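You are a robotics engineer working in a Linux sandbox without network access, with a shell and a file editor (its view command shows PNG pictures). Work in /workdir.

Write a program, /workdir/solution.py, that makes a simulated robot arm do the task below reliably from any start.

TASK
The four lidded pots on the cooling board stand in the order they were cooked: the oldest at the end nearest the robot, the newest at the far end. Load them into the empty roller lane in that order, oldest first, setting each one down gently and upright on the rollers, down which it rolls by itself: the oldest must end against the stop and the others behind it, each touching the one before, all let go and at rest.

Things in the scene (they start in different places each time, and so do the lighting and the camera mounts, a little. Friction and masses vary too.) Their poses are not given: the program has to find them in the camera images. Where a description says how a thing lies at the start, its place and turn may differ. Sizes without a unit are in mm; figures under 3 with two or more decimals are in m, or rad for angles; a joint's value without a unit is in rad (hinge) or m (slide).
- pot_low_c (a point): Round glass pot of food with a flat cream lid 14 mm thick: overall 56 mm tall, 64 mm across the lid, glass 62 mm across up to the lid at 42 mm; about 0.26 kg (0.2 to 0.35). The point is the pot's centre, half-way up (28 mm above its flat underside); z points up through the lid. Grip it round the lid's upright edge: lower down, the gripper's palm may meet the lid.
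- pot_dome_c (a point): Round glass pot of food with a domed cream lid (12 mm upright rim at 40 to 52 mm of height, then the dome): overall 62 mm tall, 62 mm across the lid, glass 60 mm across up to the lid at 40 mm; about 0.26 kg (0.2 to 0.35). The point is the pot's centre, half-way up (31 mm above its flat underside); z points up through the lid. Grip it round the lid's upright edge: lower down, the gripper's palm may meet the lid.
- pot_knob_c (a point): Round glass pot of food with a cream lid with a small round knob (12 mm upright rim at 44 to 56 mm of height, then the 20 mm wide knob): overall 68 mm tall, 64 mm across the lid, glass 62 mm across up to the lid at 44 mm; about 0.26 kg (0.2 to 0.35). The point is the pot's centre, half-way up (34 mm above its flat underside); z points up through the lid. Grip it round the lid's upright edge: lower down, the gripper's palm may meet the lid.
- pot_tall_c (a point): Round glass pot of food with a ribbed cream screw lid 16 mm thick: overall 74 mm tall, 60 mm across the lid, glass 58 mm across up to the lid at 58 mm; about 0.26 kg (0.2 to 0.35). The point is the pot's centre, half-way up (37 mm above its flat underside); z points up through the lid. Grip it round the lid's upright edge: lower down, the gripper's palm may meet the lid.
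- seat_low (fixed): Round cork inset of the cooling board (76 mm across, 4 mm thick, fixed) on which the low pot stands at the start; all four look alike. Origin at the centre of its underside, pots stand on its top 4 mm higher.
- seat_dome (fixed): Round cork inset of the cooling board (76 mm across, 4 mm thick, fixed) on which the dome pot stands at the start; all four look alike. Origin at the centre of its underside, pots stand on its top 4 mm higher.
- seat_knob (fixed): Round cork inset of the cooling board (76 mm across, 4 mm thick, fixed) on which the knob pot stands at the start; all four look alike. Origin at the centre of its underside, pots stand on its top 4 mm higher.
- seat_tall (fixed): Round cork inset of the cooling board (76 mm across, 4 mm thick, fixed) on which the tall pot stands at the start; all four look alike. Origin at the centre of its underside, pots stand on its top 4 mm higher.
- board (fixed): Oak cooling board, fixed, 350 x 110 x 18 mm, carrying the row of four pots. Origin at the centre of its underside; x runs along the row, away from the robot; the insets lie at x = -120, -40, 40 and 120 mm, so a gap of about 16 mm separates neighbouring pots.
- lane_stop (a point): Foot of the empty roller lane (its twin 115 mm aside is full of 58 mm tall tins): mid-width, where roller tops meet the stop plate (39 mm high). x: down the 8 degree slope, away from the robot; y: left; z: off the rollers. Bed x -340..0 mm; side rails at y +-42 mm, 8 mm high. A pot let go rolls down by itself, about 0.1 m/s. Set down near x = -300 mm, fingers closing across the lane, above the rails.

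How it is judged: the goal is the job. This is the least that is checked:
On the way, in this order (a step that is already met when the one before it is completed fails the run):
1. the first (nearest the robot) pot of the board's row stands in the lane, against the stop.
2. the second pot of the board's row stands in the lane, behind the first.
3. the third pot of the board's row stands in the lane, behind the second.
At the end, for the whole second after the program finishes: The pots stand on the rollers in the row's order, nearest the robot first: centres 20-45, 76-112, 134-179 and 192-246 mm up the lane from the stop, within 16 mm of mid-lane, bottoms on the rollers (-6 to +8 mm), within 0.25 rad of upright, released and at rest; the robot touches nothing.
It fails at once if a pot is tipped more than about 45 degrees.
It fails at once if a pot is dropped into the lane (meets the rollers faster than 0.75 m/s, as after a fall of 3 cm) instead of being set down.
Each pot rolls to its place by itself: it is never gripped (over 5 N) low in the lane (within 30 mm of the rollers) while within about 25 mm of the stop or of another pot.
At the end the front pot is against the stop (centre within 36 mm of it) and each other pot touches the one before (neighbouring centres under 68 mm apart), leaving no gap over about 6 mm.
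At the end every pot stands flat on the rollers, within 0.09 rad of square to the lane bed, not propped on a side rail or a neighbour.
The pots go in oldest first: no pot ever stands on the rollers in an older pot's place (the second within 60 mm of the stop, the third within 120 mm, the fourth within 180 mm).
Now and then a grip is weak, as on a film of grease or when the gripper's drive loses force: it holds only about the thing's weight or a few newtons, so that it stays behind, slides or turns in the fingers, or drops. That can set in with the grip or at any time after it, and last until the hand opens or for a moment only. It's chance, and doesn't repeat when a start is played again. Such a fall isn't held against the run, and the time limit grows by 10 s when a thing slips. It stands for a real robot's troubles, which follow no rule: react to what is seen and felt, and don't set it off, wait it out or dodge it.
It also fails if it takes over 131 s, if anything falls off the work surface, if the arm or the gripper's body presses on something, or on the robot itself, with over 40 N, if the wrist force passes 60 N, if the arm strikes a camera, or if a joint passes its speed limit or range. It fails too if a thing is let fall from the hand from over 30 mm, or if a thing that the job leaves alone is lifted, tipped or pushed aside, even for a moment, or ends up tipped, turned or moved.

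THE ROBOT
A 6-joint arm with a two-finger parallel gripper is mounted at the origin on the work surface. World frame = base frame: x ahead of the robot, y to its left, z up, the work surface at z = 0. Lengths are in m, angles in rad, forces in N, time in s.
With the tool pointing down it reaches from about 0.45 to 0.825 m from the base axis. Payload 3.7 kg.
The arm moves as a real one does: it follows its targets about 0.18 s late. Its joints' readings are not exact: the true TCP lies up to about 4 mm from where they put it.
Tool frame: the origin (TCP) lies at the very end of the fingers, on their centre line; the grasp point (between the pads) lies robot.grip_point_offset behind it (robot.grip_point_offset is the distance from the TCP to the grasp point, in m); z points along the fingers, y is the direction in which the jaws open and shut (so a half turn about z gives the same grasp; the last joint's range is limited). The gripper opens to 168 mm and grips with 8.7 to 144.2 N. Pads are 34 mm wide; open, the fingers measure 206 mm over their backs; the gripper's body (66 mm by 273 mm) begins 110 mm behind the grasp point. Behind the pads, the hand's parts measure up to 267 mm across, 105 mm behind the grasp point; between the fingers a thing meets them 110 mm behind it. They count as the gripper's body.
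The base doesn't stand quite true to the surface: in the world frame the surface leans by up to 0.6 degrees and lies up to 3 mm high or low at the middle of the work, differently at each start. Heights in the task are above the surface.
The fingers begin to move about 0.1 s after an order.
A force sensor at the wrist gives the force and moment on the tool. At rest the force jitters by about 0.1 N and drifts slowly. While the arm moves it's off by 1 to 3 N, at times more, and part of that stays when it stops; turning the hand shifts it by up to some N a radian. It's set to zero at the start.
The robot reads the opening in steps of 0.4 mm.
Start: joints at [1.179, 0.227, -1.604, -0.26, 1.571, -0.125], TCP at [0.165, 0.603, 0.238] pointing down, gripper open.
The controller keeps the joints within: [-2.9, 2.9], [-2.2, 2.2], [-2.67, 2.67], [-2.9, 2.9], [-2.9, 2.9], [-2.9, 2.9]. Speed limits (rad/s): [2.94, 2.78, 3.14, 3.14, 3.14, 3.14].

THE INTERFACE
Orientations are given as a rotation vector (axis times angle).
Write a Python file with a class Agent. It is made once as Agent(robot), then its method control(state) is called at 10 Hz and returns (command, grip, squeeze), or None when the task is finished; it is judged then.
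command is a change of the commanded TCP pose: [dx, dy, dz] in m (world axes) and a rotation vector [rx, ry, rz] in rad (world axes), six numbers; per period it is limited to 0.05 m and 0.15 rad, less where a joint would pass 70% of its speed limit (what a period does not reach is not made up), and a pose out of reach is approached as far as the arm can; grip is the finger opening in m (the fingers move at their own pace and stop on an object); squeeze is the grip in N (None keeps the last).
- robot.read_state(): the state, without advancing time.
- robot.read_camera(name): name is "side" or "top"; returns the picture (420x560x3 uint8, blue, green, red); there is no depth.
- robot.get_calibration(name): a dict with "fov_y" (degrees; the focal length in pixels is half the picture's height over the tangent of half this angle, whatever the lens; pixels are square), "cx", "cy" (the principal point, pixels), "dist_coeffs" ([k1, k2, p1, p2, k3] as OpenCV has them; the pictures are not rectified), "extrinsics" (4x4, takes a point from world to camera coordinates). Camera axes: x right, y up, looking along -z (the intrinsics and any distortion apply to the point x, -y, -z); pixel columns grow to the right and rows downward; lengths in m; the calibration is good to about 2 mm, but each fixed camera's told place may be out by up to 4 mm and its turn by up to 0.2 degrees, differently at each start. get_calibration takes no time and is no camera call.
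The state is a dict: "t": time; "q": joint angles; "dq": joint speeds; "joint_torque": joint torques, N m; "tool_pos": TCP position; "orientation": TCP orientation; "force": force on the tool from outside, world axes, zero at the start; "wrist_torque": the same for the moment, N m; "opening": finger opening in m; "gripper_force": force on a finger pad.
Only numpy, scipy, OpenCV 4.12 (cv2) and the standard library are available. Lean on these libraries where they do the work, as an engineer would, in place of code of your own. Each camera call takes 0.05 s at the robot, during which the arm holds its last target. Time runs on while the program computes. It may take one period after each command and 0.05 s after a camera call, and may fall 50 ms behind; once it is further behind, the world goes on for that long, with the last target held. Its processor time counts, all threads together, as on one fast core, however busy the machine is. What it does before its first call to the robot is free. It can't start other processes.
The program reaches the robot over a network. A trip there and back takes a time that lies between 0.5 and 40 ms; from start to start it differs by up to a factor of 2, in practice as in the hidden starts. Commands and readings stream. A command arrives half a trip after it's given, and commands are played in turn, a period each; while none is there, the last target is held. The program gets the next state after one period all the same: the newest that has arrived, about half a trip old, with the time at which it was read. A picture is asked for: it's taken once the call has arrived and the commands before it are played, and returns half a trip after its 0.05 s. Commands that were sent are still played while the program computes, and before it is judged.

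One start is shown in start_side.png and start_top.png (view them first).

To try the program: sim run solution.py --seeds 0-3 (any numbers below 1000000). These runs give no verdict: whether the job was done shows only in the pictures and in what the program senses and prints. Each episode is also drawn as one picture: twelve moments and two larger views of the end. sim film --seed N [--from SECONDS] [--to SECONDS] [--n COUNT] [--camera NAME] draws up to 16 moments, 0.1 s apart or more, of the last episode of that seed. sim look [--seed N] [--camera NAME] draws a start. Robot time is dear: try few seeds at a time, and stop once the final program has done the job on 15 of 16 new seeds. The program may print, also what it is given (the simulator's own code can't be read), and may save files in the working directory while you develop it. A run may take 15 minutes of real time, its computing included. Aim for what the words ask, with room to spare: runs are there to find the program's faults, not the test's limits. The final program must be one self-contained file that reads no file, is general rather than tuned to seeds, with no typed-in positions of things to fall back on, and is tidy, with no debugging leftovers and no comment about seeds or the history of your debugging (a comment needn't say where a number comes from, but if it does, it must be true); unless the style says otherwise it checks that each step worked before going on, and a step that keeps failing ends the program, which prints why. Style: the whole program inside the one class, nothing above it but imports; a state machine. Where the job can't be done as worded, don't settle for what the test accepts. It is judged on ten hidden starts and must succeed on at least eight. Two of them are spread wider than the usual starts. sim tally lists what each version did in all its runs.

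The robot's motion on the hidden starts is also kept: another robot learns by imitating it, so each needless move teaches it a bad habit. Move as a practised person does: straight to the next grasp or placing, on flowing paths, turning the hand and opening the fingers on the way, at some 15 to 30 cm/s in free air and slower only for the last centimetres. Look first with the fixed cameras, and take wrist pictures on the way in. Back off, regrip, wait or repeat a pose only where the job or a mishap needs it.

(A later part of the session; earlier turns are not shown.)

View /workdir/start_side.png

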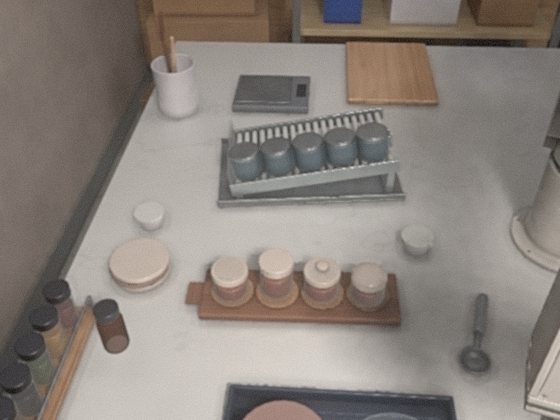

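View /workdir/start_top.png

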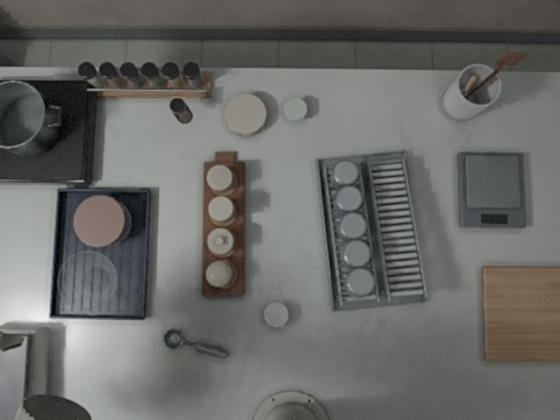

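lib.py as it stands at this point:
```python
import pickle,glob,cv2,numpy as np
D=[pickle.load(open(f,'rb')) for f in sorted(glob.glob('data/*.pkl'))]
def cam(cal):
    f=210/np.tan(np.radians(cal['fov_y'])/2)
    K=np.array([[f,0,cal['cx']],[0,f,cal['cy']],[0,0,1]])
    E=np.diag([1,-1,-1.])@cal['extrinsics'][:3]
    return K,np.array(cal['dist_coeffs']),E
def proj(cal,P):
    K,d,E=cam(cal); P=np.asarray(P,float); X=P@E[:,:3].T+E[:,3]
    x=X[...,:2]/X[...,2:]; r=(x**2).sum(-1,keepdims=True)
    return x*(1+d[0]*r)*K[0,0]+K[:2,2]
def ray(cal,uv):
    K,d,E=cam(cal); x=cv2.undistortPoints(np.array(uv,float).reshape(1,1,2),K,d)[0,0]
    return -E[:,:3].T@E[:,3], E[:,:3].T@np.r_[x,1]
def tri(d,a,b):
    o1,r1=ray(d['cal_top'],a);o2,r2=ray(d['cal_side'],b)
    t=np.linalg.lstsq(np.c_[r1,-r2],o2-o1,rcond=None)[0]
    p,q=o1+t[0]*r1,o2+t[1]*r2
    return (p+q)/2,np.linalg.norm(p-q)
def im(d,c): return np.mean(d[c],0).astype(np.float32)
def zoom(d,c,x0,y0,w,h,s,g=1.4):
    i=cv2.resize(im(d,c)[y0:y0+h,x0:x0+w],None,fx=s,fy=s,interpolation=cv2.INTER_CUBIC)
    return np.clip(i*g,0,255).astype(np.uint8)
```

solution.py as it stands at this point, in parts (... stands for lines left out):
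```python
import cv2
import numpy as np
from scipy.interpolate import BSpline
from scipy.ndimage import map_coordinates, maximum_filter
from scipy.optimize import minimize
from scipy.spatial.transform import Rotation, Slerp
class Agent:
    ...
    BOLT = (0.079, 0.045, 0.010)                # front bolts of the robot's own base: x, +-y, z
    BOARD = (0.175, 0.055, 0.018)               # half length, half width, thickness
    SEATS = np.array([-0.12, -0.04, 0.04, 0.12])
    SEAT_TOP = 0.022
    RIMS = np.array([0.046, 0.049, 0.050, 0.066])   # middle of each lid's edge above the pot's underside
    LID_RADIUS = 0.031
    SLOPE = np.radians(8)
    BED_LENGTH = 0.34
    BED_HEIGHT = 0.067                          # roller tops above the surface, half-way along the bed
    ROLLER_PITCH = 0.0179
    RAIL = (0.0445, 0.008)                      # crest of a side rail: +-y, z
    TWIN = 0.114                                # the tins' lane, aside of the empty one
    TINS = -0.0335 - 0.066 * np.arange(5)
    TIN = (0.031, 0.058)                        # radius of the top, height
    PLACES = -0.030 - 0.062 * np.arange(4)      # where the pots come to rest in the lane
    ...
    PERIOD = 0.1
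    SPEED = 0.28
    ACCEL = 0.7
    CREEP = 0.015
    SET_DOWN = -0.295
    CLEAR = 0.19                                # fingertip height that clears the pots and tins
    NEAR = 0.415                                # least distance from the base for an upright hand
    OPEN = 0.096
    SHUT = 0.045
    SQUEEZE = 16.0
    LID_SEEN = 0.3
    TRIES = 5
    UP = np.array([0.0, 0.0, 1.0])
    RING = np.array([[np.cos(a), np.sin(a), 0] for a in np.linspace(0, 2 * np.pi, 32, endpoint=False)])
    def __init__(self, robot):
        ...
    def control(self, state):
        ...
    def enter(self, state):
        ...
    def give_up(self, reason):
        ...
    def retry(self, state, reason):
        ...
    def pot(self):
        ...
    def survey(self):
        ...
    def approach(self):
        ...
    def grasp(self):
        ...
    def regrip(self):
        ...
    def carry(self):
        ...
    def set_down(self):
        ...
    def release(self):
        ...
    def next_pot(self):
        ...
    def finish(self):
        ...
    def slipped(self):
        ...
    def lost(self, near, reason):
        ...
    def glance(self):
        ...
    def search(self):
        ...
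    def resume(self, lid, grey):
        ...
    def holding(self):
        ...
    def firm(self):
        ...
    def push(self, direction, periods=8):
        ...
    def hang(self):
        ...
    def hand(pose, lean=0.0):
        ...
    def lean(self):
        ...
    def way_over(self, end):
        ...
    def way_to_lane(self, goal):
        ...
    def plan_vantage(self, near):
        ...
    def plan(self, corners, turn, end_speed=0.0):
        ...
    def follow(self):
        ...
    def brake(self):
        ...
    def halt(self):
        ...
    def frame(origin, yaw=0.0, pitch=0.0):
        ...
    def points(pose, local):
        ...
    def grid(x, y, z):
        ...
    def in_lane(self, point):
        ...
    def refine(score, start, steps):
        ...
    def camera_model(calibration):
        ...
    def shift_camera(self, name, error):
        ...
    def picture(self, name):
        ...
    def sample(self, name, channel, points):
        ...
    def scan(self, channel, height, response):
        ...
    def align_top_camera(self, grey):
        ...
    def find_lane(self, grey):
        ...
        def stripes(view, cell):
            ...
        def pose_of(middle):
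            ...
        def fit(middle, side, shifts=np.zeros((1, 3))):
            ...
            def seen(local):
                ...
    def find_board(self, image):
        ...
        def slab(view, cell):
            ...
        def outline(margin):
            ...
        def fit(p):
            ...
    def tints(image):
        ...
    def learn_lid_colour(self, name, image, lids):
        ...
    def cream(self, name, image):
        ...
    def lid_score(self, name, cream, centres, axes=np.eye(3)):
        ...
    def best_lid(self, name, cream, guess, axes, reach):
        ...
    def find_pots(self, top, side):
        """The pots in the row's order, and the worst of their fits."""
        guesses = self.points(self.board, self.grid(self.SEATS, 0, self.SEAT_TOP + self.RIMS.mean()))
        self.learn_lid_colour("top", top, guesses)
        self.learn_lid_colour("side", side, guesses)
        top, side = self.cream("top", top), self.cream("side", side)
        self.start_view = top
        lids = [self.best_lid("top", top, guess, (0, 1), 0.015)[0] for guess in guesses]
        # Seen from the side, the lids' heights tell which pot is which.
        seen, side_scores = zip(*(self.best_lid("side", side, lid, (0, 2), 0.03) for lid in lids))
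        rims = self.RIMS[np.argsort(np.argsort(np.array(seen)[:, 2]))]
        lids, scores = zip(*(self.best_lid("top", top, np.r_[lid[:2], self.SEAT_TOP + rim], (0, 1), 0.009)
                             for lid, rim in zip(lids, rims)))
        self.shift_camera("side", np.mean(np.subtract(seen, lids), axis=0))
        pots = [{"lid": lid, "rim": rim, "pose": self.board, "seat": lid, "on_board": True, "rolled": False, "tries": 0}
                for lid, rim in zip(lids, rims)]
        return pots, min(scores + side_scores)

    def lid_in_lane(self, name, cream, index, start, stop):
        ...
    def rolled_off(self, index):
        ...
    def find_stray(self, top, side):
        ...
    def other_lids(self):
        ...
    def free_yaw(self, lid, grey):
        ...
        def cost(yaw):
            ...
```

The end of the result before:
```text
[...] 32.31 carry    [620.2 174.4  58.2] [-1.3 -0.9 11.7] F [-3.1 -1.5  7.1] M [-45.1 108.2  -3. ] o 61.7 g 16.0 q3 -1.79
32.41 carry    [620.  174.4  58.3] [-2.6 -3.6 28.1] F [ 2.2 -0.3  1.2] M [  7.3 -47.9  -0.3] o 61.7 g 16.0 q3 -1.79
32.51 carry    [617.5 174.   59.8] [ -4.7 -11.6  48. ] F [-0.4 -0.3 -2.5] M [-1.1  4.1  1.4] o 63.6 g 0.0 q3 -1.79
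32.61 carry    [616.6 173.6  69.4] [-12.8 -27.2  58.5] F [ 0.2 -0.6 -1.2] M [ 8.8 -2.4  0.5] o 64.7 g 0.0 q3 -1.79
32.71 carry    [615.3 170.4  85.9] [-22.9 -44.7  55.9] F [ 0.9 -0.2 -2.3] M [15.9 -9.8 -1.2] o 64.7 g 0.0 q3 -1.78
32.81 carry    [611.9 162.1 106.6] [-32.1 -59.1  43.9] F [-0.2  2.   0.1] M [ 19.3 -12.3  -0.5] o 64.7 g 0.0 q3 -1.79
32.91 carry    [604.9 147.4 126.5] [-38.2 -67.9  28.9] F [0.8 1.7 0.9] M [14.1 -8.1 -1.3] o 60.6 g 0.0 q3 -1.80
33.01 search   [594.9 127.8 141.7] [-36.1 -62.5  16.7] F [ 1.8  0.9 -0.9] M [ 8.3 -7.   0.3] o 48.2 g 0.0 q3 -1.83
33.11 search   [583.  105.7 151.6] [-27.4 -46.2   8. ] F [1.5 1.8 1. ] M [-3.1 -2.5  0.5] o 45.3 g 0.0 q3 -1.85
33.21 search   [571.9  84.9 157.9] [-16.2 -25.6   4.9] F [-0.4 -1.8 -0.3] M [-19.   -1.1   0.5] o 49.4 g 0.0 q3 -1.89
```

```bash
cd /workdir; mv logs/* old/
(cat solution.py; echo "INJ={}"; cat wrap.txt; cat <<'E'
_B2=Agent
class Agent(_B2):
    NEAR=0.52
    def firm(s): return _B2.firm(s) and not (s.placed==1 and s.pot['tries']==0)
    def rolled_off(s,i): return _B2.rolled_off(s,i) and not (i==2 and s.pots[2]['tries']==0)
E
) > dev.py; sim run dev.py --seeds 2 | grep -v printed; python3 ana.py logs/*
cat > rot.py <<'E'
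from lib import *
import copy
from solution import Agent
class Rb:
    grip_point_offset=.0115
    def __init__(s,d,T):s.d=d;s.T=T
    def read_camera(s,n):return s.d[n][1]
    def get_calibration(s,n):
        c=dict(s.d['cal_'+n]);c['extrinsics']=c['extrinsics']@s.T;return c
class A(Agent):
    def align_top_camera(s,g):pass
rng=np.random.default_rng(0);W=[]
for i,d in enumerate(D):
    a0=A(Rb(d,np.eye(4)));a0.control(d['st'])
    for yaw in(-.3,.3):
        T=A.frame(np.r_[[.55,0]+rng.uniform(-.06,.06,2),0],yaw)@A.frame([-.55,0,0])
        a=A(Rb(d,T));a.control(d['st'])
        W.append([np.abs(a.in_lane(np.linalg.inv(T)[:3]@a0.lane@[-.295,0,0,1])-[-.295,0,0])[:2].max(),max(np.linalg.norm(A.points(T,p['lid'])-q['lid']) for p,q in zip(a.pots,a0.pots)),a.state!=a.approach])
print(np.round(np.sort(W,0)[-5:]*1e3,1))
# paths for a regrasp in the lane
a=a0;a.target=a.points(a.lane,[-.295,0.002,.04]);a.turn=a.hand(a.lane);a.pot.update(pose=a.lane,on_board=False);a.now=dict(d['st'],opening=.06);a.enter(a.carry);a.ticks=1;a.carry()
print(np.round([a.in_lane(p[0])*1e3 for p in a.path]))
E
python3 rot.py
```

```text
seed 2: ran (38.83 s, 0.31 s of it while the program computed)
  peaks (forces smoothed over 0.04 s; joint_speed as a share of its limit): {'wrist_N': 22.12, 'joint_speed': 0.27}
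    11.2 s, pot 2: the grip is weak.
    25.0 s, pot 3: it was not seen to roll down the lane.
    All four pots stand in the lane, closed up against the stop.
    /workdir/logs/1799225428_27680.pkl approach@0.0 grasp@3.0 carry@3.5 set_down@6.3 release@7.5 approach@7.8 grasp@10.4 regrip@11.2 grasp@11.5 carry@11.9 set_down@14.6 release@15.3 approach@15.5 grasp@18.2 carry@18.7 set_down@21.4 release@22.0 approach@22.2 grasp@24.9 search@25.0 approach@28.6 grasp@31.4 carry@31.8 set_down@34.5 release@35.2 finish@35.4 None@37.3
seed 2 drawn, picture: /workdir/pics/film_38_2.png
1 run
27680.pkl tins 1 roll (-25,-0|0.63) (-88,-0|0.59) (-151,-0|0.60) (-152,3|0.58) (-151,-0|0.57) row [ -24.   -83.  -146.5 -213. ] [55, 47, 45, 55] touch [-2.  -3.3 -2.1 -2.1] open [59.5 63.6 61.7 63.6] [66, 49, 46, 50] clr 11 31 q3 -2.22 ming 16.0
[[0.1 1.4 0. ]
 [0.1 1.4 0. ]
 [0.1 3.1 0. ]
 [0.2 3.2 0. ]
 [0.2 4.1 0. ]]
[[-297.    2.   53.]
 [-299.    2.   69.]
 [-301.    2.   89.]
 [-303.    2.  106.]
 [-304.    2.  121.]
 [-305.    2.  132.]
 [-304.    1.  140.]
 [-303.    1.  145.]
 [-300.    1.  142.]
 [-297.    0.  131.]
 [-296.    0.  114.]
 [-295.    0.   98.]
 [-295.    0.   85.]
 [-295.    0.   76.]
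 [-295.    0.   70.]
 [-295.    0.   66.]]
```

```bash
cd /workdir; sed -n 1,420p solution.py; awk 'length>125' solution.py; python3 -m pyflakes solution.py 2>&1 | head
```

```text
import cv2
import numpy as np
from scipy.interpolate import BSpline
from scipy.ndimage import map_coordinates, maximum_filter
from scipy.optimize import minimize
from scipy.spatial.transform import Rotation, Slerp


class Agent:
    """Loads the board's four pots into the empty roller lane, nearest the robot first.

    A state machine; each state is a method, run once a period:
        survey -> approach -> grasp -> carry -> set_down -> release -> approach ... -> finish
    A weak grip leads to regrip, a lost or stuck pot to glance and search.
    """

    # Sizes of things, in m.
    BOLT = (0.079, 0.045, 0.010)                # front bolts of the robot's own base: x, +-y, z
    BOARD = (0.175, 0.055, 0.018)               # half length, half width, thickness
    SEATS = np.array([-0.12, -0.04, 0.04, 0.12])
    SEAT_TOP = 0.022
    RIMS = np.array([0.046, 0.049, 0.050, 0.066])   # middle of each lid's edge above the pot's underside
    LID_RADIUS = 0.031
    SLOPE = np.radians(8)
    BED_LENGTH = 0.34
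    BED_HEIGHT = 0.067                          # roller tops above the surface, half-way along the bed
    ROLLER_PITCH = 0.0179
    RAIL = (0.0445, 0.008)                      # crest of a side rail: +-y, z
    TWIN = 0.114                                # the tins' lane, aside of the empty one
    TINS = -0.0335 - 0.066 * np.arange(5)
    TIN = (0.031, 0.058)                        # radius of the top, height
    PLACES = -0.030 - 0.062 * np.arange(4)      # where the pots come to rest in the lane

    # Motion and checks.
    PERIOD = 0.1
    SPEED = 0.28
    ACCEL = 0.7
    CREEP = 0.015
    SET_DOWN = -0.295
    CLEAR = 0.19                                # fingertip height that clears the pots and tins
    NEAR = 0.415                                # least distance from the base for an upright hand
    OPEN = 0.096
    SHUT = 0.045
    SQUEEZE = 16.0
    LID_SEEN = 0.3
    TRIES = 5

    UP = np.array([0.0, 0.0, 1.0])
    RING = np.array([[np.cos(a), np.sin(a), 0] for a in np.linspace(0, 2 * np.pi, 32, endpoint=False)])

    def __init__(self, robot):
        self.robot = robot
        self.cameras = {name: self.camera_model(robot.get_calibration(name)) for name in ("top", "side")}
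        self.state, self.ticks = self.survey, 0
        self.now = None                         # the newest readings
        self.forces = []
        self.target = self.turn = None          # the commanded pose
        self.step = np.zeros(3)
        self.path = []
        self.grip = self.OPEN
        self.lane = self.board = self.tin_side = None
        self.pots = []
        self.placed = 0
        self.bed_felt = None                    # height of the last touch-down above the lane as seen
        self.start_view = None                  # the cream things that the top camera showed at the start
        self.lost_near = self.last_seen = None
        self.looks = 0

    def control(self, state):
        self.now = state
        self.forces.append(np.array(state["force"]))
        if self.target is None:
            self.target, self.turn = np.array(state["tool_pos"]), Rotation.from_rotvec(state["orientation"])
        target, turn = self.target, self.turn
        while self.state is not None:
            self.ticks += 1
            self.state()
            if self.ticks:
                self.step = self.target - target
                return np.r_[self.step, (self.turn * turn.inv()).as_rotvec()], self.grip, self.SQUEEZE
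        return None

    def enter(self, state):
        self.state, self.ticks = state, 0

    def give_up(self, reason):
        print(f"Stopped with {self.placed} of 4 pots loaded: {reason}.")
        self.enter(None)

    def retry(self, state, reason):
        self.pot["tries"] += 1
        if self.pot["tries"] > self.TRIES:
            return self.give_up(f"{reason}, and pot {self.placed + 1} has had {self.TRIES} more tries")
        print(f"{self.now['t']:.1f} s, pot {self.placed + 1}: {reason}.")
        self.enter(state)

    @property
    def pot(self):
        return self.pots[self.placed]

    # ------------------------------------------------------------------ states

    def survey(self):
        """Find the lane, the board and the pots with the fixed cameras."""
        top, side = self.picture("top"), self.picture("side")
        grey = top.mean(2)
        self.align_top_camera(grey)
        self.lane, self.tin_side, lane_score = self.find_lane(grey)
        self.board = self.find_board(top)
        self.pots, pot_score = self.find_pots(top, side)
        if lane_score > 0.4 and pot_score > self.LID_SEEN:
            self.enter(self.approach)
        elif self.ticks >= self.TRIES:
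            self.give_up("the lane or the row of pots can't be made out")

    def approach(self):
        """Bring the open fingers down round the lid's edge."""
        if self.ticks == 1:
            self.grip = self.OPEN
            turn = self.hand(self.pot["pose"], self.lean())
            goal = self.pot["lid"] + turn.apply([0, 0, self.robot.grip_point_offset])
            self.plan(self.way_over(goal + self.UP * max(0.07, self.CLEAR - goal[2])) + [goal], turn)
        if self.ticks > 5 and self.push(self.UP) > 12:
            self.halt()
            self.lost(self.pot["lid"], "the fingers met something on the way down")
        elif self.follow():
            self.enter(self.grasp)

    def grasp(self):
        """Shut the fingers, meanwhile making sure that the pot before has rolled off."""
        self.grip = self.SHUT
        if self.ticks <= 2 and self.push(self.UP) > 12:
            self.halt()
            return self.lost(self.pot["lid"], "the fingers met something on the way down")
        if self.ticks == 2 and self.placed and not self.pots[self.placed - 1]["rolled"]:
            if not self.rolled_off(self.placed - 1):
                self.placed -= 1
                return self.lost(self.lane[:3, 3], "it was not seen to roll down the lane")
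            self.pots[self.placed - 1]["rolled"] = True
        if self.ticks > 3 and self.holding() and self.firm():
            self.enter(self.carry)
        elif self.ticks > 3 and self.now["opening"] < 0.054:
            self.lost(self.pot["lid"], "the fingers shut on nothing")
        elif self.ticks > 8:
            self.retry(self.regrip, "the grip is weak")

    def regrip(self):
        """Open round the standing pot, to take hold afresh."""
        self.grip = self.OPEN
        if self.now["opening"] > 0.075:
            self.enter(self.grasp)
        elif self.ticks > 20:
            self.give_up("the fingers don't open")

    def carry(self):
        """Lift the pot over the rack's side to just above the rollers, square to them."""
        normal = self.lane[:3, 2]
        if self.ticks == 1:
            known = self.bed_felt is not None and self.pot["on_board"]
            gap = self.bed_felt + 0.005 if known else 0.012
            goal = self.points(self.lane, [self.SET_DOWN, 0, self.hang() + gap])
            self.plan(self.way_to_lane(goal) + [goal], self.hand(self.lane, self.lean()), self.CREEP)
        if not self.holding():
            self.slipped()
        elif len(self.path) < 4 and self.push(normal) > 7:
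            self.halt()
            self.enter(self.release)
        elif self.follow():
            self.enter(self.set_down)

    def set_down(self):
        """Creep down until the rollers are felt to bear the pot."""
        normal = self.lane[:3, 2]
        height = self.in_lane(self.now["tool_pos"])[2] - self.hang()
        if not self.holding():
            self.slipped()
        elif self.push(normal, self.ticks + 4) > (3 if self.ticks > 2 else 5):
            if self.pot["on_board"]:
                self.bed_felt = min(height, 0.005 if self.bed_felt is None else self.bed_felt + 0.002)
            self.halt()
            self.enter(self.release)
        elif height < -0.014:
            print(f"{self.now['t']:.1f} s, pot {self.placed + 1}: it slides up in the fingers, so it stands on the rollers.")
            self.halt()
            self.enter(self.release)
        else:
            self.target = self.target - normal * self.CREEP * self.PERIOD

    def release(self):
        self.grip = self.OPEN
        if self.now["opening"] > 0.066:
            self.next_pot()
        elif self.ticks > 20:
            self.give_up("the fingers don't open")

    def next_pot(self):
        self.placed += 1
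        self.enter(self.approach if self.placed < len(self.pots) else self.finish)

    def finish(self):
        """Lift the hand clear and see the whole row at rest."""
        if self.ticks == 1:
            self.last_seen, self.looks = None, 0
            if self.target[2] < self.CLEAR:
                self.plan([self.target + self.lane[:3, 2] * 0.09], self.turn)
        if not self.follow() or self.ticks % 3:
            return
        cream = self.cream("side", self.picture("side"))
        lids, scores = zip(*(self.lid_in_lane("side", cream, i, x - 0.03, x + 0.02) for i, x in enumerate(self.PLACES)))
        row = np.array(lids)[:, 0]
        # Touching lids merge in the picture, so a gap is told by the row's length.
        slack = (row[0] - row[-1]) - (self.PLACES[0] - self.PLACES[-1])
        closed_up = min(scores) > self.LID_SEEN and row[0] > self.PLACES[0] - 0.012 and slack < 0.01
        still = closed_up and self.last_seen is not None and abs(row[-1] - self.last_seen) < 0.004
        self.looks = self.looks + 1 if still else 0
        if self.looks == 2:
            print("All four pots stand in the lane, closed up against the stop.")
            self.enter(None)
        elif not still and self.ticks > 35:
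            self.placed -= 1
            if self.pot["rolled"]:
                return self.give_up("the row is not seen closed up against the stop")
            self.lost(self.lane[:3, 3], "it was not seen to close up to the row")
        self.last_seen = row[-1]

    def slipped(self):
        """The pot has left the fingers: what follows depends on where that happened."""
        here = np.array(self.now["tool_pos"])
        x, y, z = self.in_lane(here)
        if abs(y) < 0.008 and abs(x - self.SET_DOWN) < 0.02 and z - self.hang() < 0.04:
            print(f"{self.now['t']:.1f} s, pot {self.placed + 1}: it slipped onto the rollers.")
            self.halt()
            return self.enter(self.release)
        self.brake()
        if np.linalg.norm((here - self.pot["lid"])[:2]) < 0.04:
            self.retry(self.glance, "it slipped from the fingers as it was lifted")
        else:
            self.lost(here, "it slipped from the fingers on the way")

    def lost(self, near, reason):
        self.lost_near = near
        self.retry(self.search, reason)

    def glance(self):
        """Stop, and go straight back if the side camera shows the pot still where it stood."""
        self.grip = self.OPEN
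        if not self.follow():
            return
        if self.target[2] < self.CLEAR - 0.025:
            self.plan([np.r_[self.target[:2], self.CLEAR]], self.turn)
        elif np.linalg.norm(self.target - self.now["tool_pos"]) < 0.02 or self.ticks > 30:
            lid, score = self.best_lid("side", self.cream("side", self.picture("side")), self.pot["lid"], (0, 1), 0.018)
            if score > 0.5 and np.linalg.norm(lid - self.pot["lid"]) < 0.012:
                self.pot["lid"] = lid
                self.enter(self.approach)
            else:
                self.lost_near = self.pot["lid"]
                self.enter(self.search)

    def search(self):
        """Take the hand out of the cameras' way and find the pot wherever it has come to rest."""
        if self.ticks == 1:
            self.grip, self.last_seen, self.looks = self.OPEN, None, 0
            self.pot["rolled"] = False
        if not self.follow():
            return
        if self.lost_near is not None:
            self.plan_vantage(self.lost_near)
            self.lost_near = None
            self.follow()
            return
        if self.ticks % 2:
            return
        top = self.picture("top")
        lid, score = self.find_stray(self.cream("top", top), self.cream("side", self.picture("side")))
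        self.looks += 1
        if score < self.LID_SEEN:
            if self.looks == 3:
                self.lost_near = self.points(self.lane, [self.SET_DOWN, -self.TWIN, 0])
            elif self.looks > 6:
                self.give_up(f"pot {self.placed + 1} is not seen standing upright anywhere")
        elif self.last_seen is not None and np.linalg.norm((lid - self.last_seen)[:2]) < 0.003:
            self.resume(lid, top.mean(2))
        elif self.looks > 25:
            self.give_up(f"pot {self.placed + 1} doesn't come to rest")
        else:
            self.last_seen = lid

    def resume(self, lid, grey):
        """Go on from where the search found the pot's lid."""
        x, y, _ = self.in_lane(lid)
        if abs(y) < 0.04 and -self.BED_LENGTH < x < 0:
            gap = self.PLACES[self.placed] - x
            if gap < 0.012:
                self.pot["rolled"] = True
                return self.next_pot()
            if gap < 0.035:
                return self.give_up(f"pot {self.placed + 1} has stalled too near its place to be gripped")
            pose = self.lane
        else:
            pose = self.frame(lid, self.free_yaw(lid, grey))
        self.pot.update(lid=lid, pose=pose, on_board=False)
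        self.enter(self.approach)

    # ------------------------------------------------------------------ touch

    def holding(self):
        return 0.054 < self.now["opening"] < 0.072

    def firm(self):
        return self.now["gripper_force"] > 0.7 * self.SQUEEZE

    def push(self, direction, periods=8):
        """Rise of the force on the tool over its recent level, which leaves out the sensor's drift."""
        return (self.forces[-1] - np.median(self.forces[-periods:], axis=0)) @ direction

    def hang(self):
        """How far the held pot's underside lies beyond the fingertips."""
        return self.pot["rim"] - self.robot.grip_point_offset

    # ------------------------------------------------------------------ motion

    @staticmethod
    def hand(pose, lean=0.0):
        """The tool pointing down the pose's z, but for a lean about its y, along which the jaws shut."""
        return Rotation.from_matrix(pose[:3, :3]) * Rotation.from_euler("YX", [lean, np.pi])

    def lean(self):
        """The hand leans outward to take a pot that stands too near the base for an upright hand."""
        if self.pot["pose"] is self.lane:
            return 0.0
        return np.clip(3.5 * (self.NEAR - np.linalg.norm(self.pot["lid"][:2])), 0, 0.35)

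    def way_over(self, end):
        """Corners of a path for the empty hand: up from among things, then across to the end."""
        if self.target[2] > self.CLEAR - 0.025:
            return [end]
        rise = self.target - self.turn.as_matrix()[:, 2] * (self.CLEAR - self.target[2])
        across = np.linalg.norm(end - rise)
        return [rise, end] if across < 0.1 else [rise, rise + (end - rise) * 0.08 / across, end]

    def way_to_lane(self, goal):
        """Corners of a path for the held pot: up off its stand, climbing to pass over the rack's side."""
        y = self.in_lane(self.target)[1]
        side = np.sign(y)
        over_tins = side == self.tin_side and abs(y) > 0.04
        edge = 0.24 if over_tins else 0.14
        cruise = self.hang() + (0.175 if over_tins or not self.pot["on_board"] else 0.135)
        cruise = max(cruise, self.target[2] + 0.04)
        above = goal + self.lane[:3, 2] * (cruise - goal[2])
        lift = np.r_[self.target[:2], cruise]
        if abs(y) < 0.1:
            return [lift, above]
        inner, outer = (above + (lift - above) * min(aside / abs(y), 0.9) for aside in (0.07, edge))
        if self.pot["on_board"] and abs(y) > edge + 0.06:
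            lift[2] = self.target[2] + 0.085
        return [lift, outer, inner, above]

    def plan_vantage(self, near):
        """Plan a move past a spot, away from the side camera, until the hand no longer hides it from above."""
        eye = self.cameras["top"]["centre"]
        y = eye[1] + (near[1] - 0.1 - eye[1]) / 1.5 - 0.137
        end = np.array([np.clip(self.target[0], 0.42, 0.55), min(y, self.target[1]), self.CLEAR + 0.04])
        self.plan(self.way_over(end), self.hand(np.eye(4)))

    def plan(self, corners, turn, end_speed=0.0):
        """Queue a pose per period along a curve that rounds the corners, turning the hand on the way."""
        corners = np.array([self.target, *corners])
        degree = min(2, len(corners) - 1)
        knots = np.r_[[0] * degree, np.linspace(0, 1, len(corners) - degree + 1), [1] * degree]
        curve = BSpline(knots, corners, degree)(np.linspace(0, 1, 200))
        gaps = np.linalg.norm(np.diff(curve, axis=0), axis=1) + 1e-7
        arc = np.r_[0, np.cumsum(gaps)]
        bend = np.linalg.norm(np.gradient(np.gradient(curve, arc, axis=0), arc, axis=0), axis=1)
        # Squared speed limits, then the fastest profile under them; it brakes half as hard as it starts.
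        limit = np.minimum(self.SPEED ** 2, 1.5 * self.ACCEL / (bend + 1e-6))
        limit[0], limit[-1] = 0, end_speed ** 2
        ahead = arc[:, None] - arc
        speed = np.sqrt((limit + np.maximum(2 * ahead, -ahead) * self.ACCEL).min(1))
        times = np.r_[0, np.cumsum(2 * gaps / (speed[1:] + speed[:-1]))]
        duration = max(times[-1], 1.6 * (turn * self.turn.inv()).magnitude())
        share = np.linspace(0, 1, int(duration / self.PERIOD) + 2)[1:]
        spots = np.stack([np.interp(share * times[-1], times, axis) for axis in curve.T], 1)
        part = np.clip((share - 0.12) / 0.68, 0, 1)
        turns = Slerp([0, 1], Rotation.concatenate([self.turn, turn]))(part * part * (3 - 2 * part))
        self.path = list(zip(spots, turns))

    def follow(self):
        """Take the path's next pose; true once none is left."""
        if not self.path:
            return True
        self.target, self.turn = self.path.pop(0)
        return False

    def brake(self):
        self.path = [(self.target + self.step * share, self.turn) for share in (0.6, 0.85)]

    def halt(self):
        """Take back the target's lead over the arm, so that it presses no further."""
        self.path, self.target = [], np.array(self.now["tool_pos"])

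    # ------------------------------------------------------------------ geometry and cameras

    @staticmethod
    def frame(origin, yaw=0.0, pitch=0.0):
        pose = np.eye(4)
        pose[:3, :3] = Rotation.from_euler("ZY", [yaw, pitch]).as_matrix()
        pose[:3, 3] = origin
        return pose

    @staticmethod
    def points(pose, local):
        return np.asarray(local) @ pose[:3, :3].T + pose[:3, 3]

    @staticmethod
    def grid(x, y, z):
        return np.stack(np.meshgrid(x, y, z, indexing="ij"), -1).reshape(-1, 3)

    def in_lane(self, point):
        return self.points(np.linalg.inv(self.lane), point)
            return self.frame([*middle[:2], self.BED_HEIGHT], middle[2], self.SLOPE) @ self.frame([self.BED_LENGTH / 2, 0, 0])
            return np.mean(self.sample("top", wood, self.points(pose, inside)) - self.sample("top", wood, self.points(pose, outside)))
```

```bash
cd /workdir; python3 - <<'E'
s=open('solution.py').read()
def rep(a,b):
    global s
    assert s.count(a)==1,(s.count(a),a)
    s=s.replace(a,b)
rep('''square to them."""
        normal = self.lane[:3, 2]
''','''square to them."""
''')
rep('''        elif len(self.path) < 4 and self.push(normal) > 7:
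            self.halt()
            self.enter(self.release)
''','')
rep("(3 if self.ticks > 2 else 5):","(3 if height < 0.008 else 6):")
rep('''            print(f"{self.now['t']:.1f} s, pot {self.placed + 1}: it slides up in the fingers, so it stands on the rollers.")
''','''            self.note("no touch felt, yet it must be on the rollers and sliding in the fingers")
''')
rep('''            print(f"{self.now['t']:.1f} s, pot {self.placed + 1}: it slipped onto the rollers.")
''','''            self.note("it slipped onto the rollers")
''')
rep('''        print(f"{self.now['t']:.1f} s, pot {self.placed + 1}: {reason}.")
        self.enter(state)
''','''        self.note(reason)
        self.enter(state)

    def note(self, event):
        print(f"{self.now['t']:.1f} s, pot {self.placed + 1}: {event}.")
''')
rep('''        y = eye[1] + (near[1] - 0.1 - eye[1]) / 1.5 - 0.137
''','''        # The gripper's body, being nearer that camera, looks half as large again as things on the surface.
        y = eye[1] + (near[1] - 0.1 - eye[1]) / 1.5 - self.BODY_LENGTH / 2
''')
rep('''    BOARD = (''','''    BODY_LENGTH = 0.273                         # the gripper's body, along the jaws' travel
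    BOARD = (''')
rep('''            return self.frame([*middle[:2], self.BED_HEIGHT], middle[2], self.SLOPE) @ self.frame([self.BED_LENGTH / 2, 0, 0])
''','''            bed = self.frame([*middle[:2], self.BED_HEIGHT], middle[2], self.SLOPE)
            return bed @ self.frame([self.BED_LENGTH / 2, 0, 0])
''')
rep('''            return np.mean(self.sample("top", wood, self.points(pose, inside)) - self.sample("top", wood, self.points(pose, outside)))
''','''            within, around = (self.sample("top", wood, self.points(pose, line)) for line in (inside, outside))
            return np.mean(within - around)
''')
rep('''        side = np.sign(y)
        over_tins = side == self.tin_side and abs(y) > 0.04''','''        over_tins = y * self.tin_side > 0.04''')
rep('''    SET_DOWN = -0.295
''','''    SET_DOWN = -0.295                           # along the lane
''')
rep('''        pots = [{"lid": lid, "rim": rim, "pose": self.board, "seat": lid, "on_board": True, "rolled": False, "tries": 0}
''','''        pots = [dict(lid=lid, seat=lid, rim=rim, pose=self.board, on_board=True, rolled=False, tries=0)
''')
open('solution.py','w').write(s)
E
sim run solution.py --seeds 100-107 | grep -v printed
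```

```text
seed 100: ran (27.96 s, 0.2 s of it while the program computed)
  peaks (forces smoothed over 0.04 s; joint_speed as a share of its limit): {'wrist_N': 14.02, 'joint_speed': 0.3}
    All four pots stand in the lane, closed up against the stop.
seed 101: ran (30.77 s, 0.2 s of it while the program computed)
  peaks (forces smoothed over 0.04 s; joint_speed as a share of its limit): {'wrist_N': 17.12, 'joint_speed': 0.33}
    All four pots stand in the lane, closed up against the stop.
seed 102: ran (33.32 s, 0.17 s of it while the program computed)
  peaks (forces smoothed over 0.04 s; joint_speed as a share of its limit): {'wrist_N': 20.65, 'joint_speed': 0.28}
    10.8 s, pot 2: it slipped from the fingers as it was lifted.
    All four pots stand in the lane, closed up against the stop.
seed 103: ran (30.67 s, 0.22 s of it while the program computed)
  peaks (forces smoothed over 0.04 s; joint_speed as a share of its limit): {'wrist_N': 26.23, 'joint_speed': 0.36}
    All four pots stand in the lane, closed up against the stop.
seed 104: ran (32.41 s, 0.26 s of it while the program computed)
  peaks (forces smoothed over 0.04 s; joint_speed as a share of its limit): {'wrist_N': 16.53, 'joint_speed': 0.28}
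    All four pots stand in the lane, closed up against the stop.
seed 105: ran (31.68 s, 0.24 s of it while the program computed)
  peaks (forces smoothed over 0.04 s; joint_speed as a share of its limit): {'wrist_N': 20.95, 'joint_speed': 0.29}
    3.6 s, pot 1: it slipped from the fingers as it was lifted.
    All four pots stand in the lane, closed up against the stop.
seed 106: ran (31.22 s, 0.17 s of it while the program computed)
  peaks (forces smoothed over 0.04 s; joint_speed as a share of its limit): {'wrist_N': 19.19, 'joint_speed': 0.29}
    All four pots stand in the lane, closed up against the stop.
seed 107: ran (32.93 s, 0.21 s of it while the program computed)
  peaks (forces smoothed over 0.04 s; joint_speed as a share of its limit): {'wrist_N': 16.31, 'joint_speed': 0.36}
    3.5 s, pot 1: it slipped from the fingers as it was lifted.
    12.6 s, pot 2: it slipped from the fingers as it was lifted.
    All four pots stand in the lane, closed up against the stop.
seed 100 drawn, picture: /workdir/pics/film_46_100.png
seed 101 drawn, picture: /workdir/pics/film_46_101.png
seed 102 drawn, picture: /workdir/pics/film_46_102.png
seed 103 drawn, picture: /workdir/pics/film_46_103.png
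seed 104 drawn, picture: /workdir/pics/film_46_104.png
seed 105 drawn, picture: /workdir/pics/film_46_105.png
seed 106 drawn, picture: /workdir/pics/film_46_106.png
seed 107 drawn, picture: /workdir/pics/film_46_107.png
8 run
```

```bash
cd /workdir; mv logs/* old/; sim film --seed 107 --from 2.6 --to 7 --n 16; cp pics/film_46_107.png keep107.png; (cat solution.py; echo "INJ={}"; cat wrap.txt) > dev.py; sim run dev.py --seeds 107 | grep -v printed; python3 ana.py logs/*
python3 -c "
import cv2,numpy as np
I=[cv2.imread(f'pics/film_46_{s}.png')[675:] for s in range(100,108)]
I=[np.hstack([i[60:400,150:520],i[60:400,720:1130]]) for i in I]
cv2.imwrite('a.png',np.vstack([np.hstack(I[k:k+2]) for k in range(0,8,2)]))"; ls -t pics | head -3
```

View /workdir/a.png

```text
picture: /workdir/pics/part_0_107.png
seed 107: ran (27.58 s, 0.26 s of it while the program computed)
  peaks (forces smoothed over 0.04 s; joint_speed as a share of its limit): {'wrist_N': 18.01, 'joint_speed': 0.35}
    All four pots stand in the lane, closed up against the stop.
    /workdir/logs/1799225890_7089.pkl approach@0.0 grasp@2.7 carry@3.1 set_down@5.1 release@6.1 approach@6.3 grasp@8.6 carry@9.1 set_down@11.2 release@11.8 approach@12.1 grasp@14.5 carry@15.0 set_down@17.2 release@17.8 approach@18.0 grasp@20.6 carry@21.1 set_down@23.4 release@23.9 finish@24.1 None@26.0
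seed 107 drawn, picture: /workdir/pics/film_47_107.png
1 run
_7089.pkl tins -1 roll (-29,-0|0.80) (-85,-0|0.62) (-146,-0|0.72) row [ -25.5  -83.  -145.  -210. ] [55, 54, 58, 62] touch [2.  2.4 2.7 3. ] open [61.7 59.5 63.6 63.6] [49, 66, 46, 50] clr 13 51 q3 -2.51 ming 16.0
film_47_107.png
part_0_107.png
film_46_107.png
```

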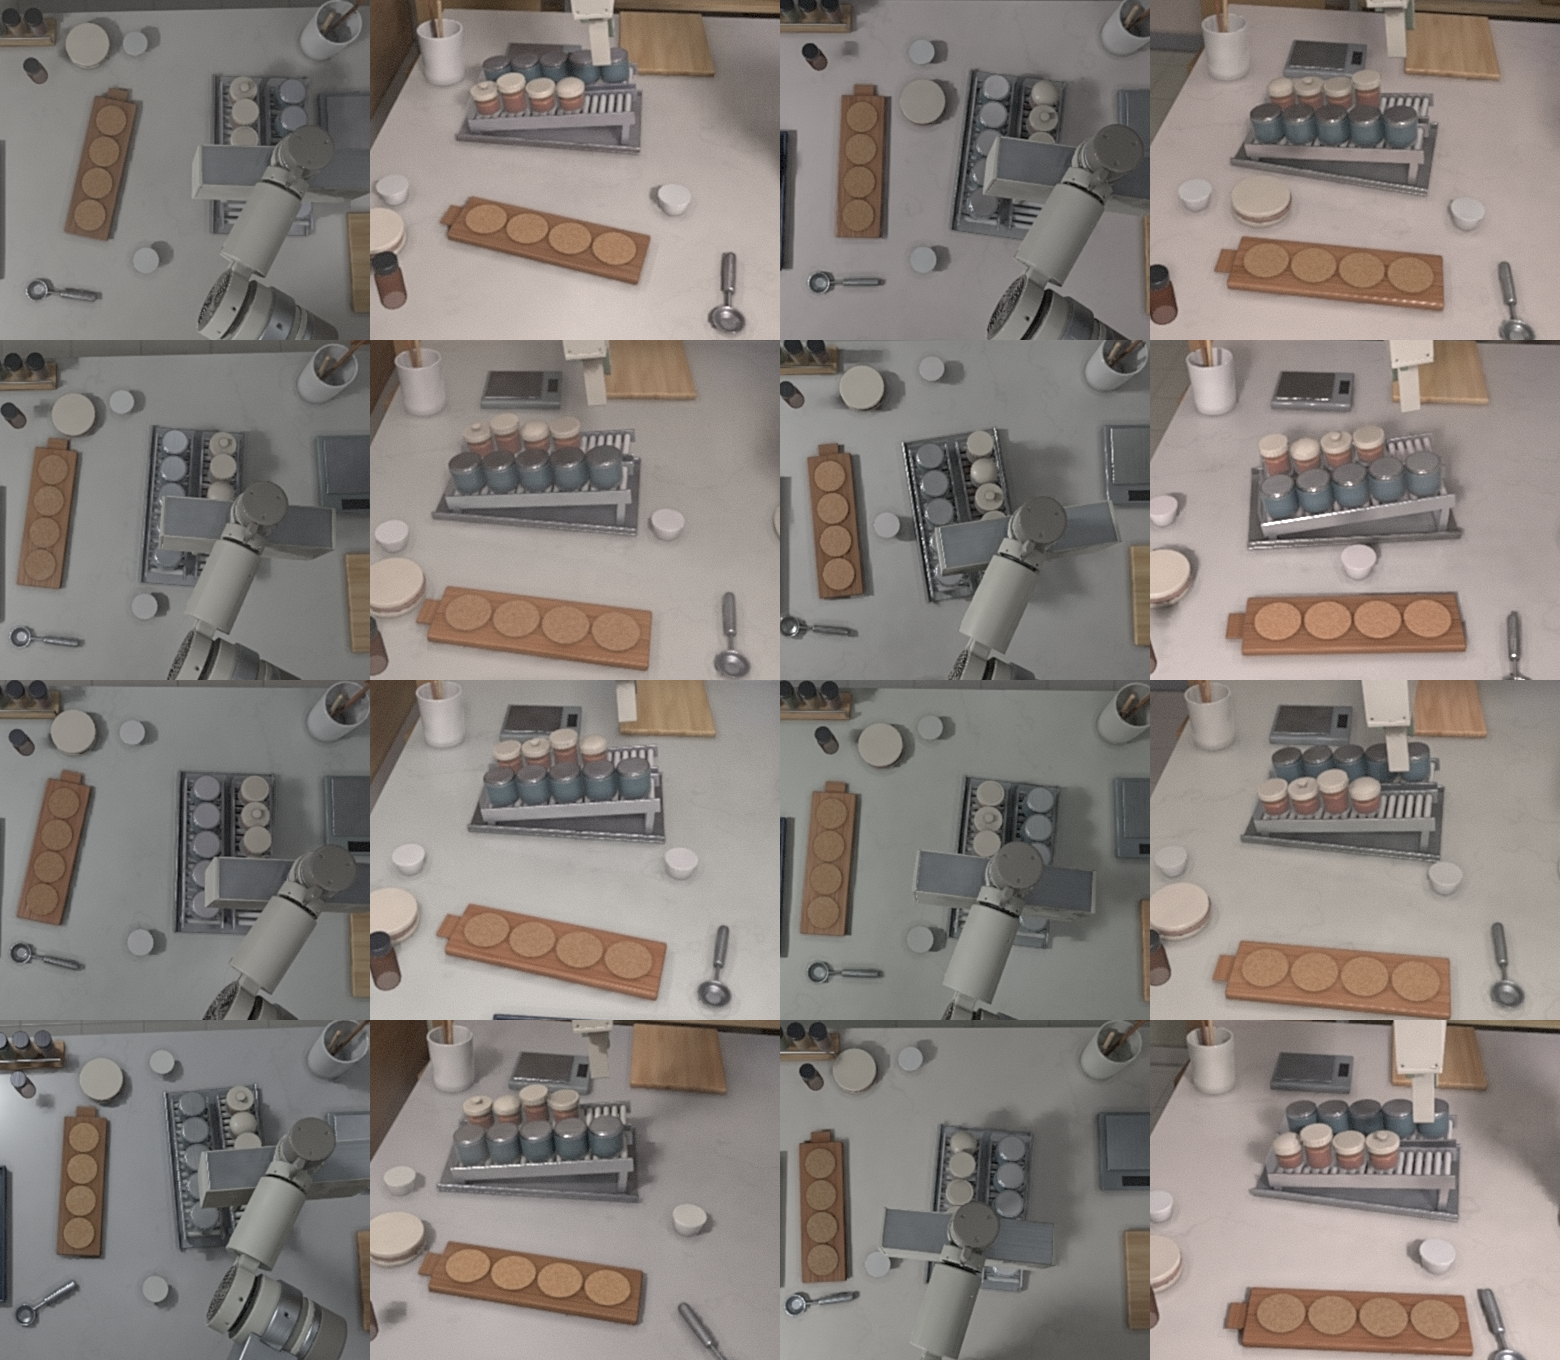

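```bash
cd /workdir; cat > dish.py <<'E'
from lib import *
from solution import Agent
class Rb:
    grip_point_offset=.0115
    def __init__(s,d):s.d=d
    def read_camera(s,n):return s.d[n][0]
    def get_calibration(s,n):return s.d['cal_'+n]
for d in D[2:12]:
    a=Agent(Rb(d));a.control(d['st']);t=a.cream('top',a.picture('top'));s=a.cream('side',a.picture('side'))
    a.LID_RADIUS=.05
    P=a.grid(np.arange(.6,.95,.004),np.arange(0,.45,.004),.04);l=P[a.lid_score('top',t,P).argmax()]
    e=a.cameras['top']['centre'];h=np.arange(0,.1,.002);S=e+(l-e)*((h-e[2])/(l[2]-e[2]))[:,None];sc=a.lid_score('side',s,S)
    print(S[sc.argmax()].round(3),sc.max().round(2))
E
python3 dish.py; sim run solution.py --seeds 108-115 | grep -v printed
```

```text
[0.795 0.161 0.03 ] 0.55
[0.827 0.145 0.03 ] 0.66
[0.841 0.134 0.026] 0.52
[0.8   0.178 0.028] 0.48
[0.794 0.189 0.034] 0.64
[0.809 0.17  0.026] 0.37
[0.772 0.295 0.028] 0.32
[0.845 0.146 0.024] 0.45
[0.791 0.161 0.03 ] 0.41
[0.803 0.125 0.032] 0.54
seed 108: ran (32.77 s, 0.33 s of it while the program computed)
  peaks (forces smoothed over 0.04 s; joint_speed as a share of its limit): {'wrist_N': 20.23, 'joint_speed': 0.26}
    All four pots stand in the lane, closed up against the stop.
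seed 109: ran (30.82 s, 0.33 s of it while the program computed)
  peaks (forces smoothed over 0.04 s; joint_speed as a share of its limit): {'wrist_N': 22.79, 'joint_speed': 0.33}
    All four pots stand in the lane, closed up against the stop.
seed 110: ran (28.18 s, 0.32 s of it while the program computed)
  peaks (forces smoothed over 0.04 s; joint_speed as a share of its limit): {'wrist_N': 20.75, 'joint_speed': 0.32}
    All four pots stand in the lane, closed up against the stop.
seed 111: ran (26.74 s, 0.34 s of it while the program computed)
  peaks (forces smoothed over 0.04 s; joint_speed as a share of its limit): {'wrist_N': 21.13, 'joint_speed': 0.33}
    All four pots stand in the lane, closed up against the stop.
seed 112: ran (27.63 s, 0.24 s of it while the program computed)
  peaks (forces smoothed over 0.04 s; joint_speed as a share of its limit): {'wrist_N': 24.37, 'joint_speed': 0.33}
    All four pots stand in the lane, closed up against the stop.
seed 113: ran (26.93 s, 0.28 s of it while the program computed)
  peaks (forces smoothed over 0.04 s; joint_speed as a share of its limit): {'wrist_N': 20.73, 'joint_speed': 0.31}
    All four pots stand in the lane, closed up against the stop.
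seed 114: ran (31.38 s, 0.23 s of it while the program computed)
  peaks (forces smoothed over 0.04 s; joint_speed as a share of its limit): {'wrist_N': 19.67, 'joint_speed': 0.34}
    All four pots stand in the lane, closed up against the stop.
seed 115: ran (30.77 s, 0.28 s of it while the program computed)
  peaks (forces smoothed over 0.04 s; joint_speed as a share of its limit): {'wrist_N': 22.21, 'joint_speed': 0.35}
    All four pots stand in the lane, closed up against the stop.
seed 108 drawn, picture: /workdir/pics/film_55_108.png
seed 109 drawn, picture: /workdir/pics/film_55_109.png
seed 110 drawn, picture: /workdir/pics/film_55_110.png
seed 111 drawn, picture: /workdir/pics/film_55_111.png
seed 112 drawn, picture: /workdir/pics/film_55_112.png
seed 113 drawn, picture: /workdir/pics/film_55_113.png
seed 114 drawn, picture: /workdir/pics/film_55_114.png
seed 115 drawn, picture: /workdir/pics/film_55_115.png
8 run
```

```bash
cd /workdir; python3 -c "
import cv2,numpy as np
R=[]
for s,k in [(s,46) for s in range(100,108)]+[(s,55) for s in range(108,116)]:
    i=cv2.imread(f'pics/film_{k}_{s}.png')
    R.append(np.hstack([cv2.resize(i[35:215,70:270],(300,270),interpolation=cv2.INTER_CUBIC),cv2.resize(i[675+70:675+430,600+140:600+540],(300,270),interpolation=cv2.INTER_AREA)]))
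cv2.imwrite('a.png',np.vstack([np.hstack(R[k:k+3]) for k in range(0,9,3)]))
cv2.imwrite('b.png',np.vstack([np.hstack((R+[R[0]*0]*2)[k:k+3]) for k in range(9,18,3)]))"; sim tally; grep -n -i "seed\|dbg\|debug" solution.py
```

View /workdir/a.png

View /workdir/b.png

```text
version 1, cap.py: 2 runs, on seeds 0-1; peak wrist force 0 N, highest fall 0 mm, largest shift of a thing to be left alone 0 mm
version 2, cap.py: 22 runs, on seeds 2-23; peak wrist force 0 N, highest fall 0 mm, largest shift of a thing to be left alone 0 mm
version 3, dev.py: 1 runs, on seeds 1; peak wrist force 16 N, highest fall 0 mm, largest shift of a thing to be left alone 0 mm
version 4, dev.py: 8 runs, on seeds 2-9; peak wrist force 22 N, highest fall 0 mm, largest shift of a thing to be left alone 0 mm
version 5, dev.py: 2 runs, on seeds 3-4; peak wrist force 21 N, highest fall 98 mm, largest shift of a thing to be left alone 0 mm
version 6, dev.py: 2 runs, on seeds 18-19; peak wrist force 24 N, highest fall 111 mm, largest shift of a thing to be left alone 0 mm
version 7, dev.py: 1 runs, on seeds 2; peak wrist force 22 N, highest fall 0 mm, largest shift of a thing to be left alone 0 mm
version 8, solution.py as it stands: 16 runs, on seeds 100-115; peak wrist force 26 N, highest fall 0 mm, largest shift of a thing to be left alone 0 mm
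version 9, dev.py: 1 runs, on seeds 107; peak wrist force 18 N, highest fall 0 mm, largest shift of a thing to be left alone 0 mm
```

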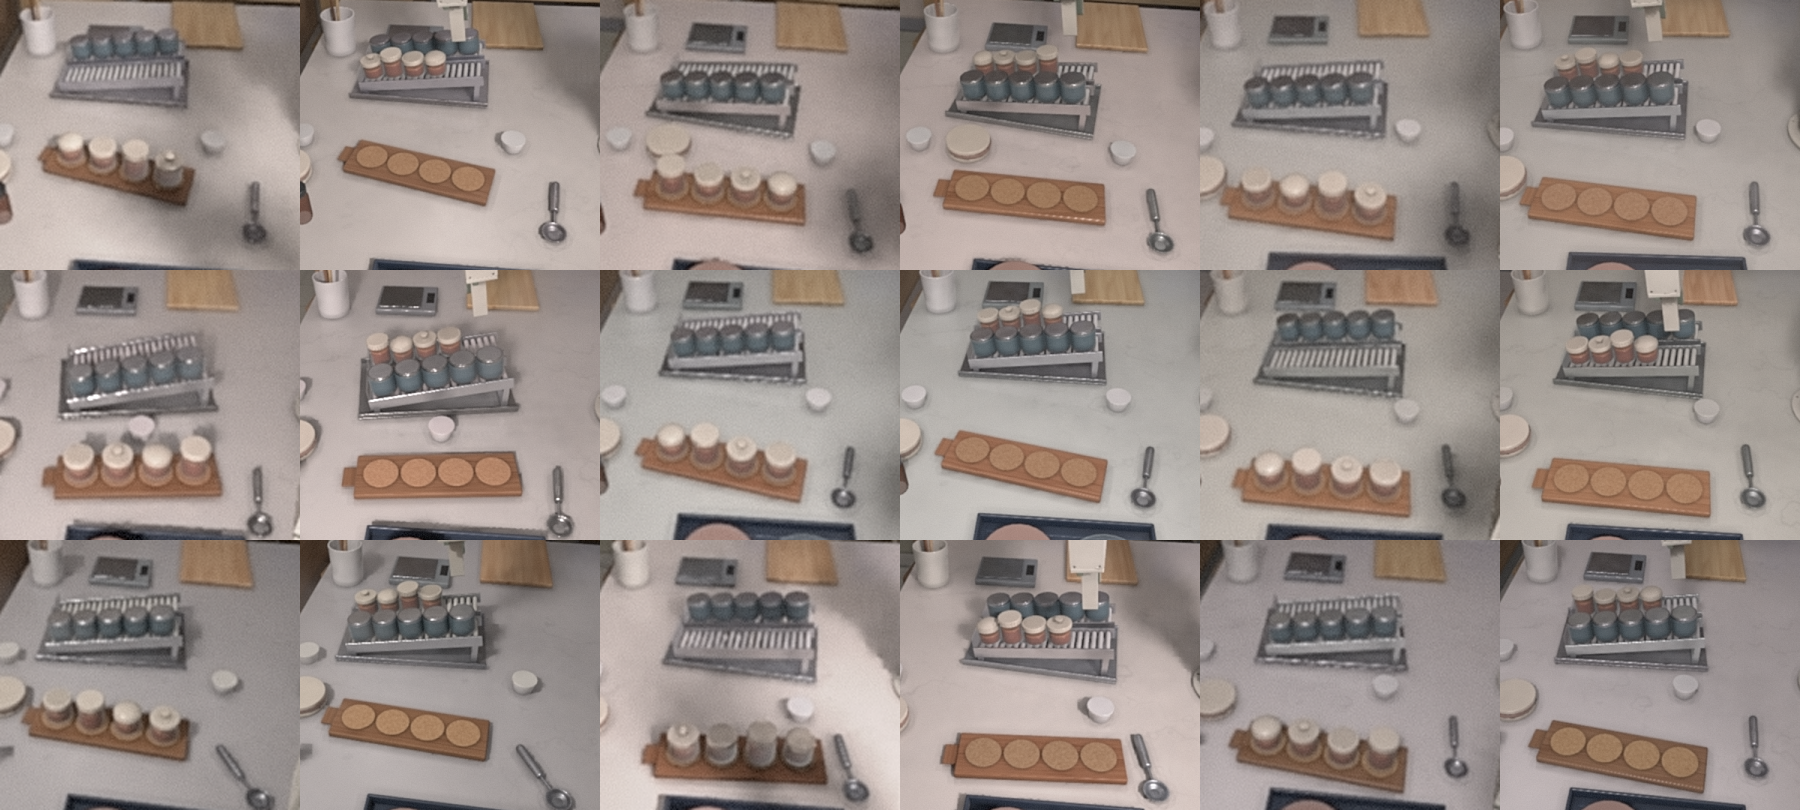

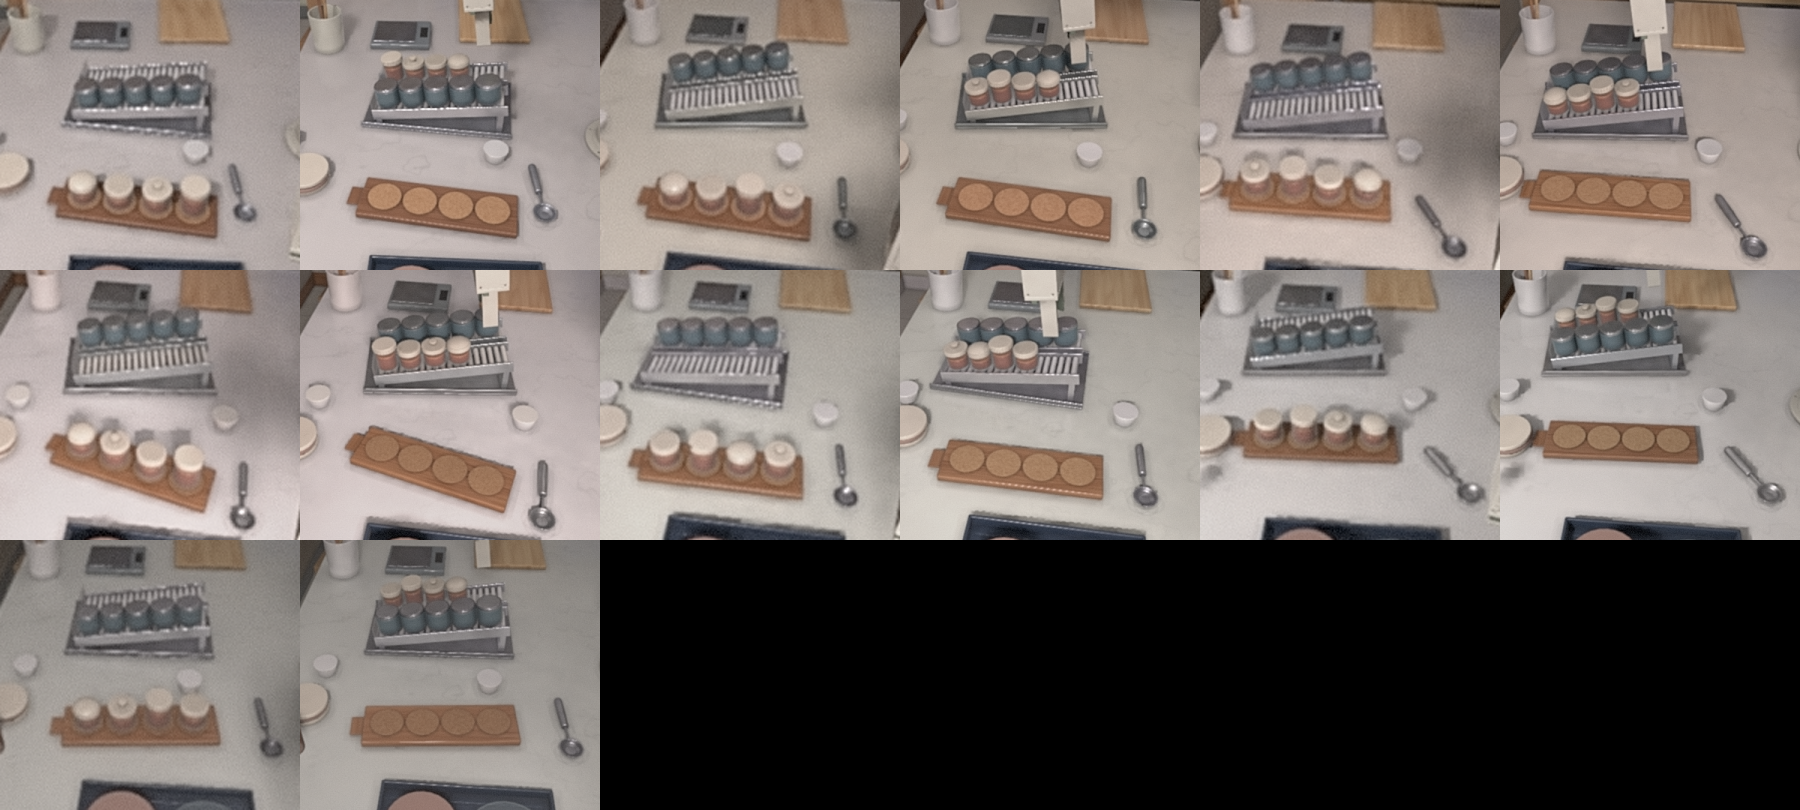

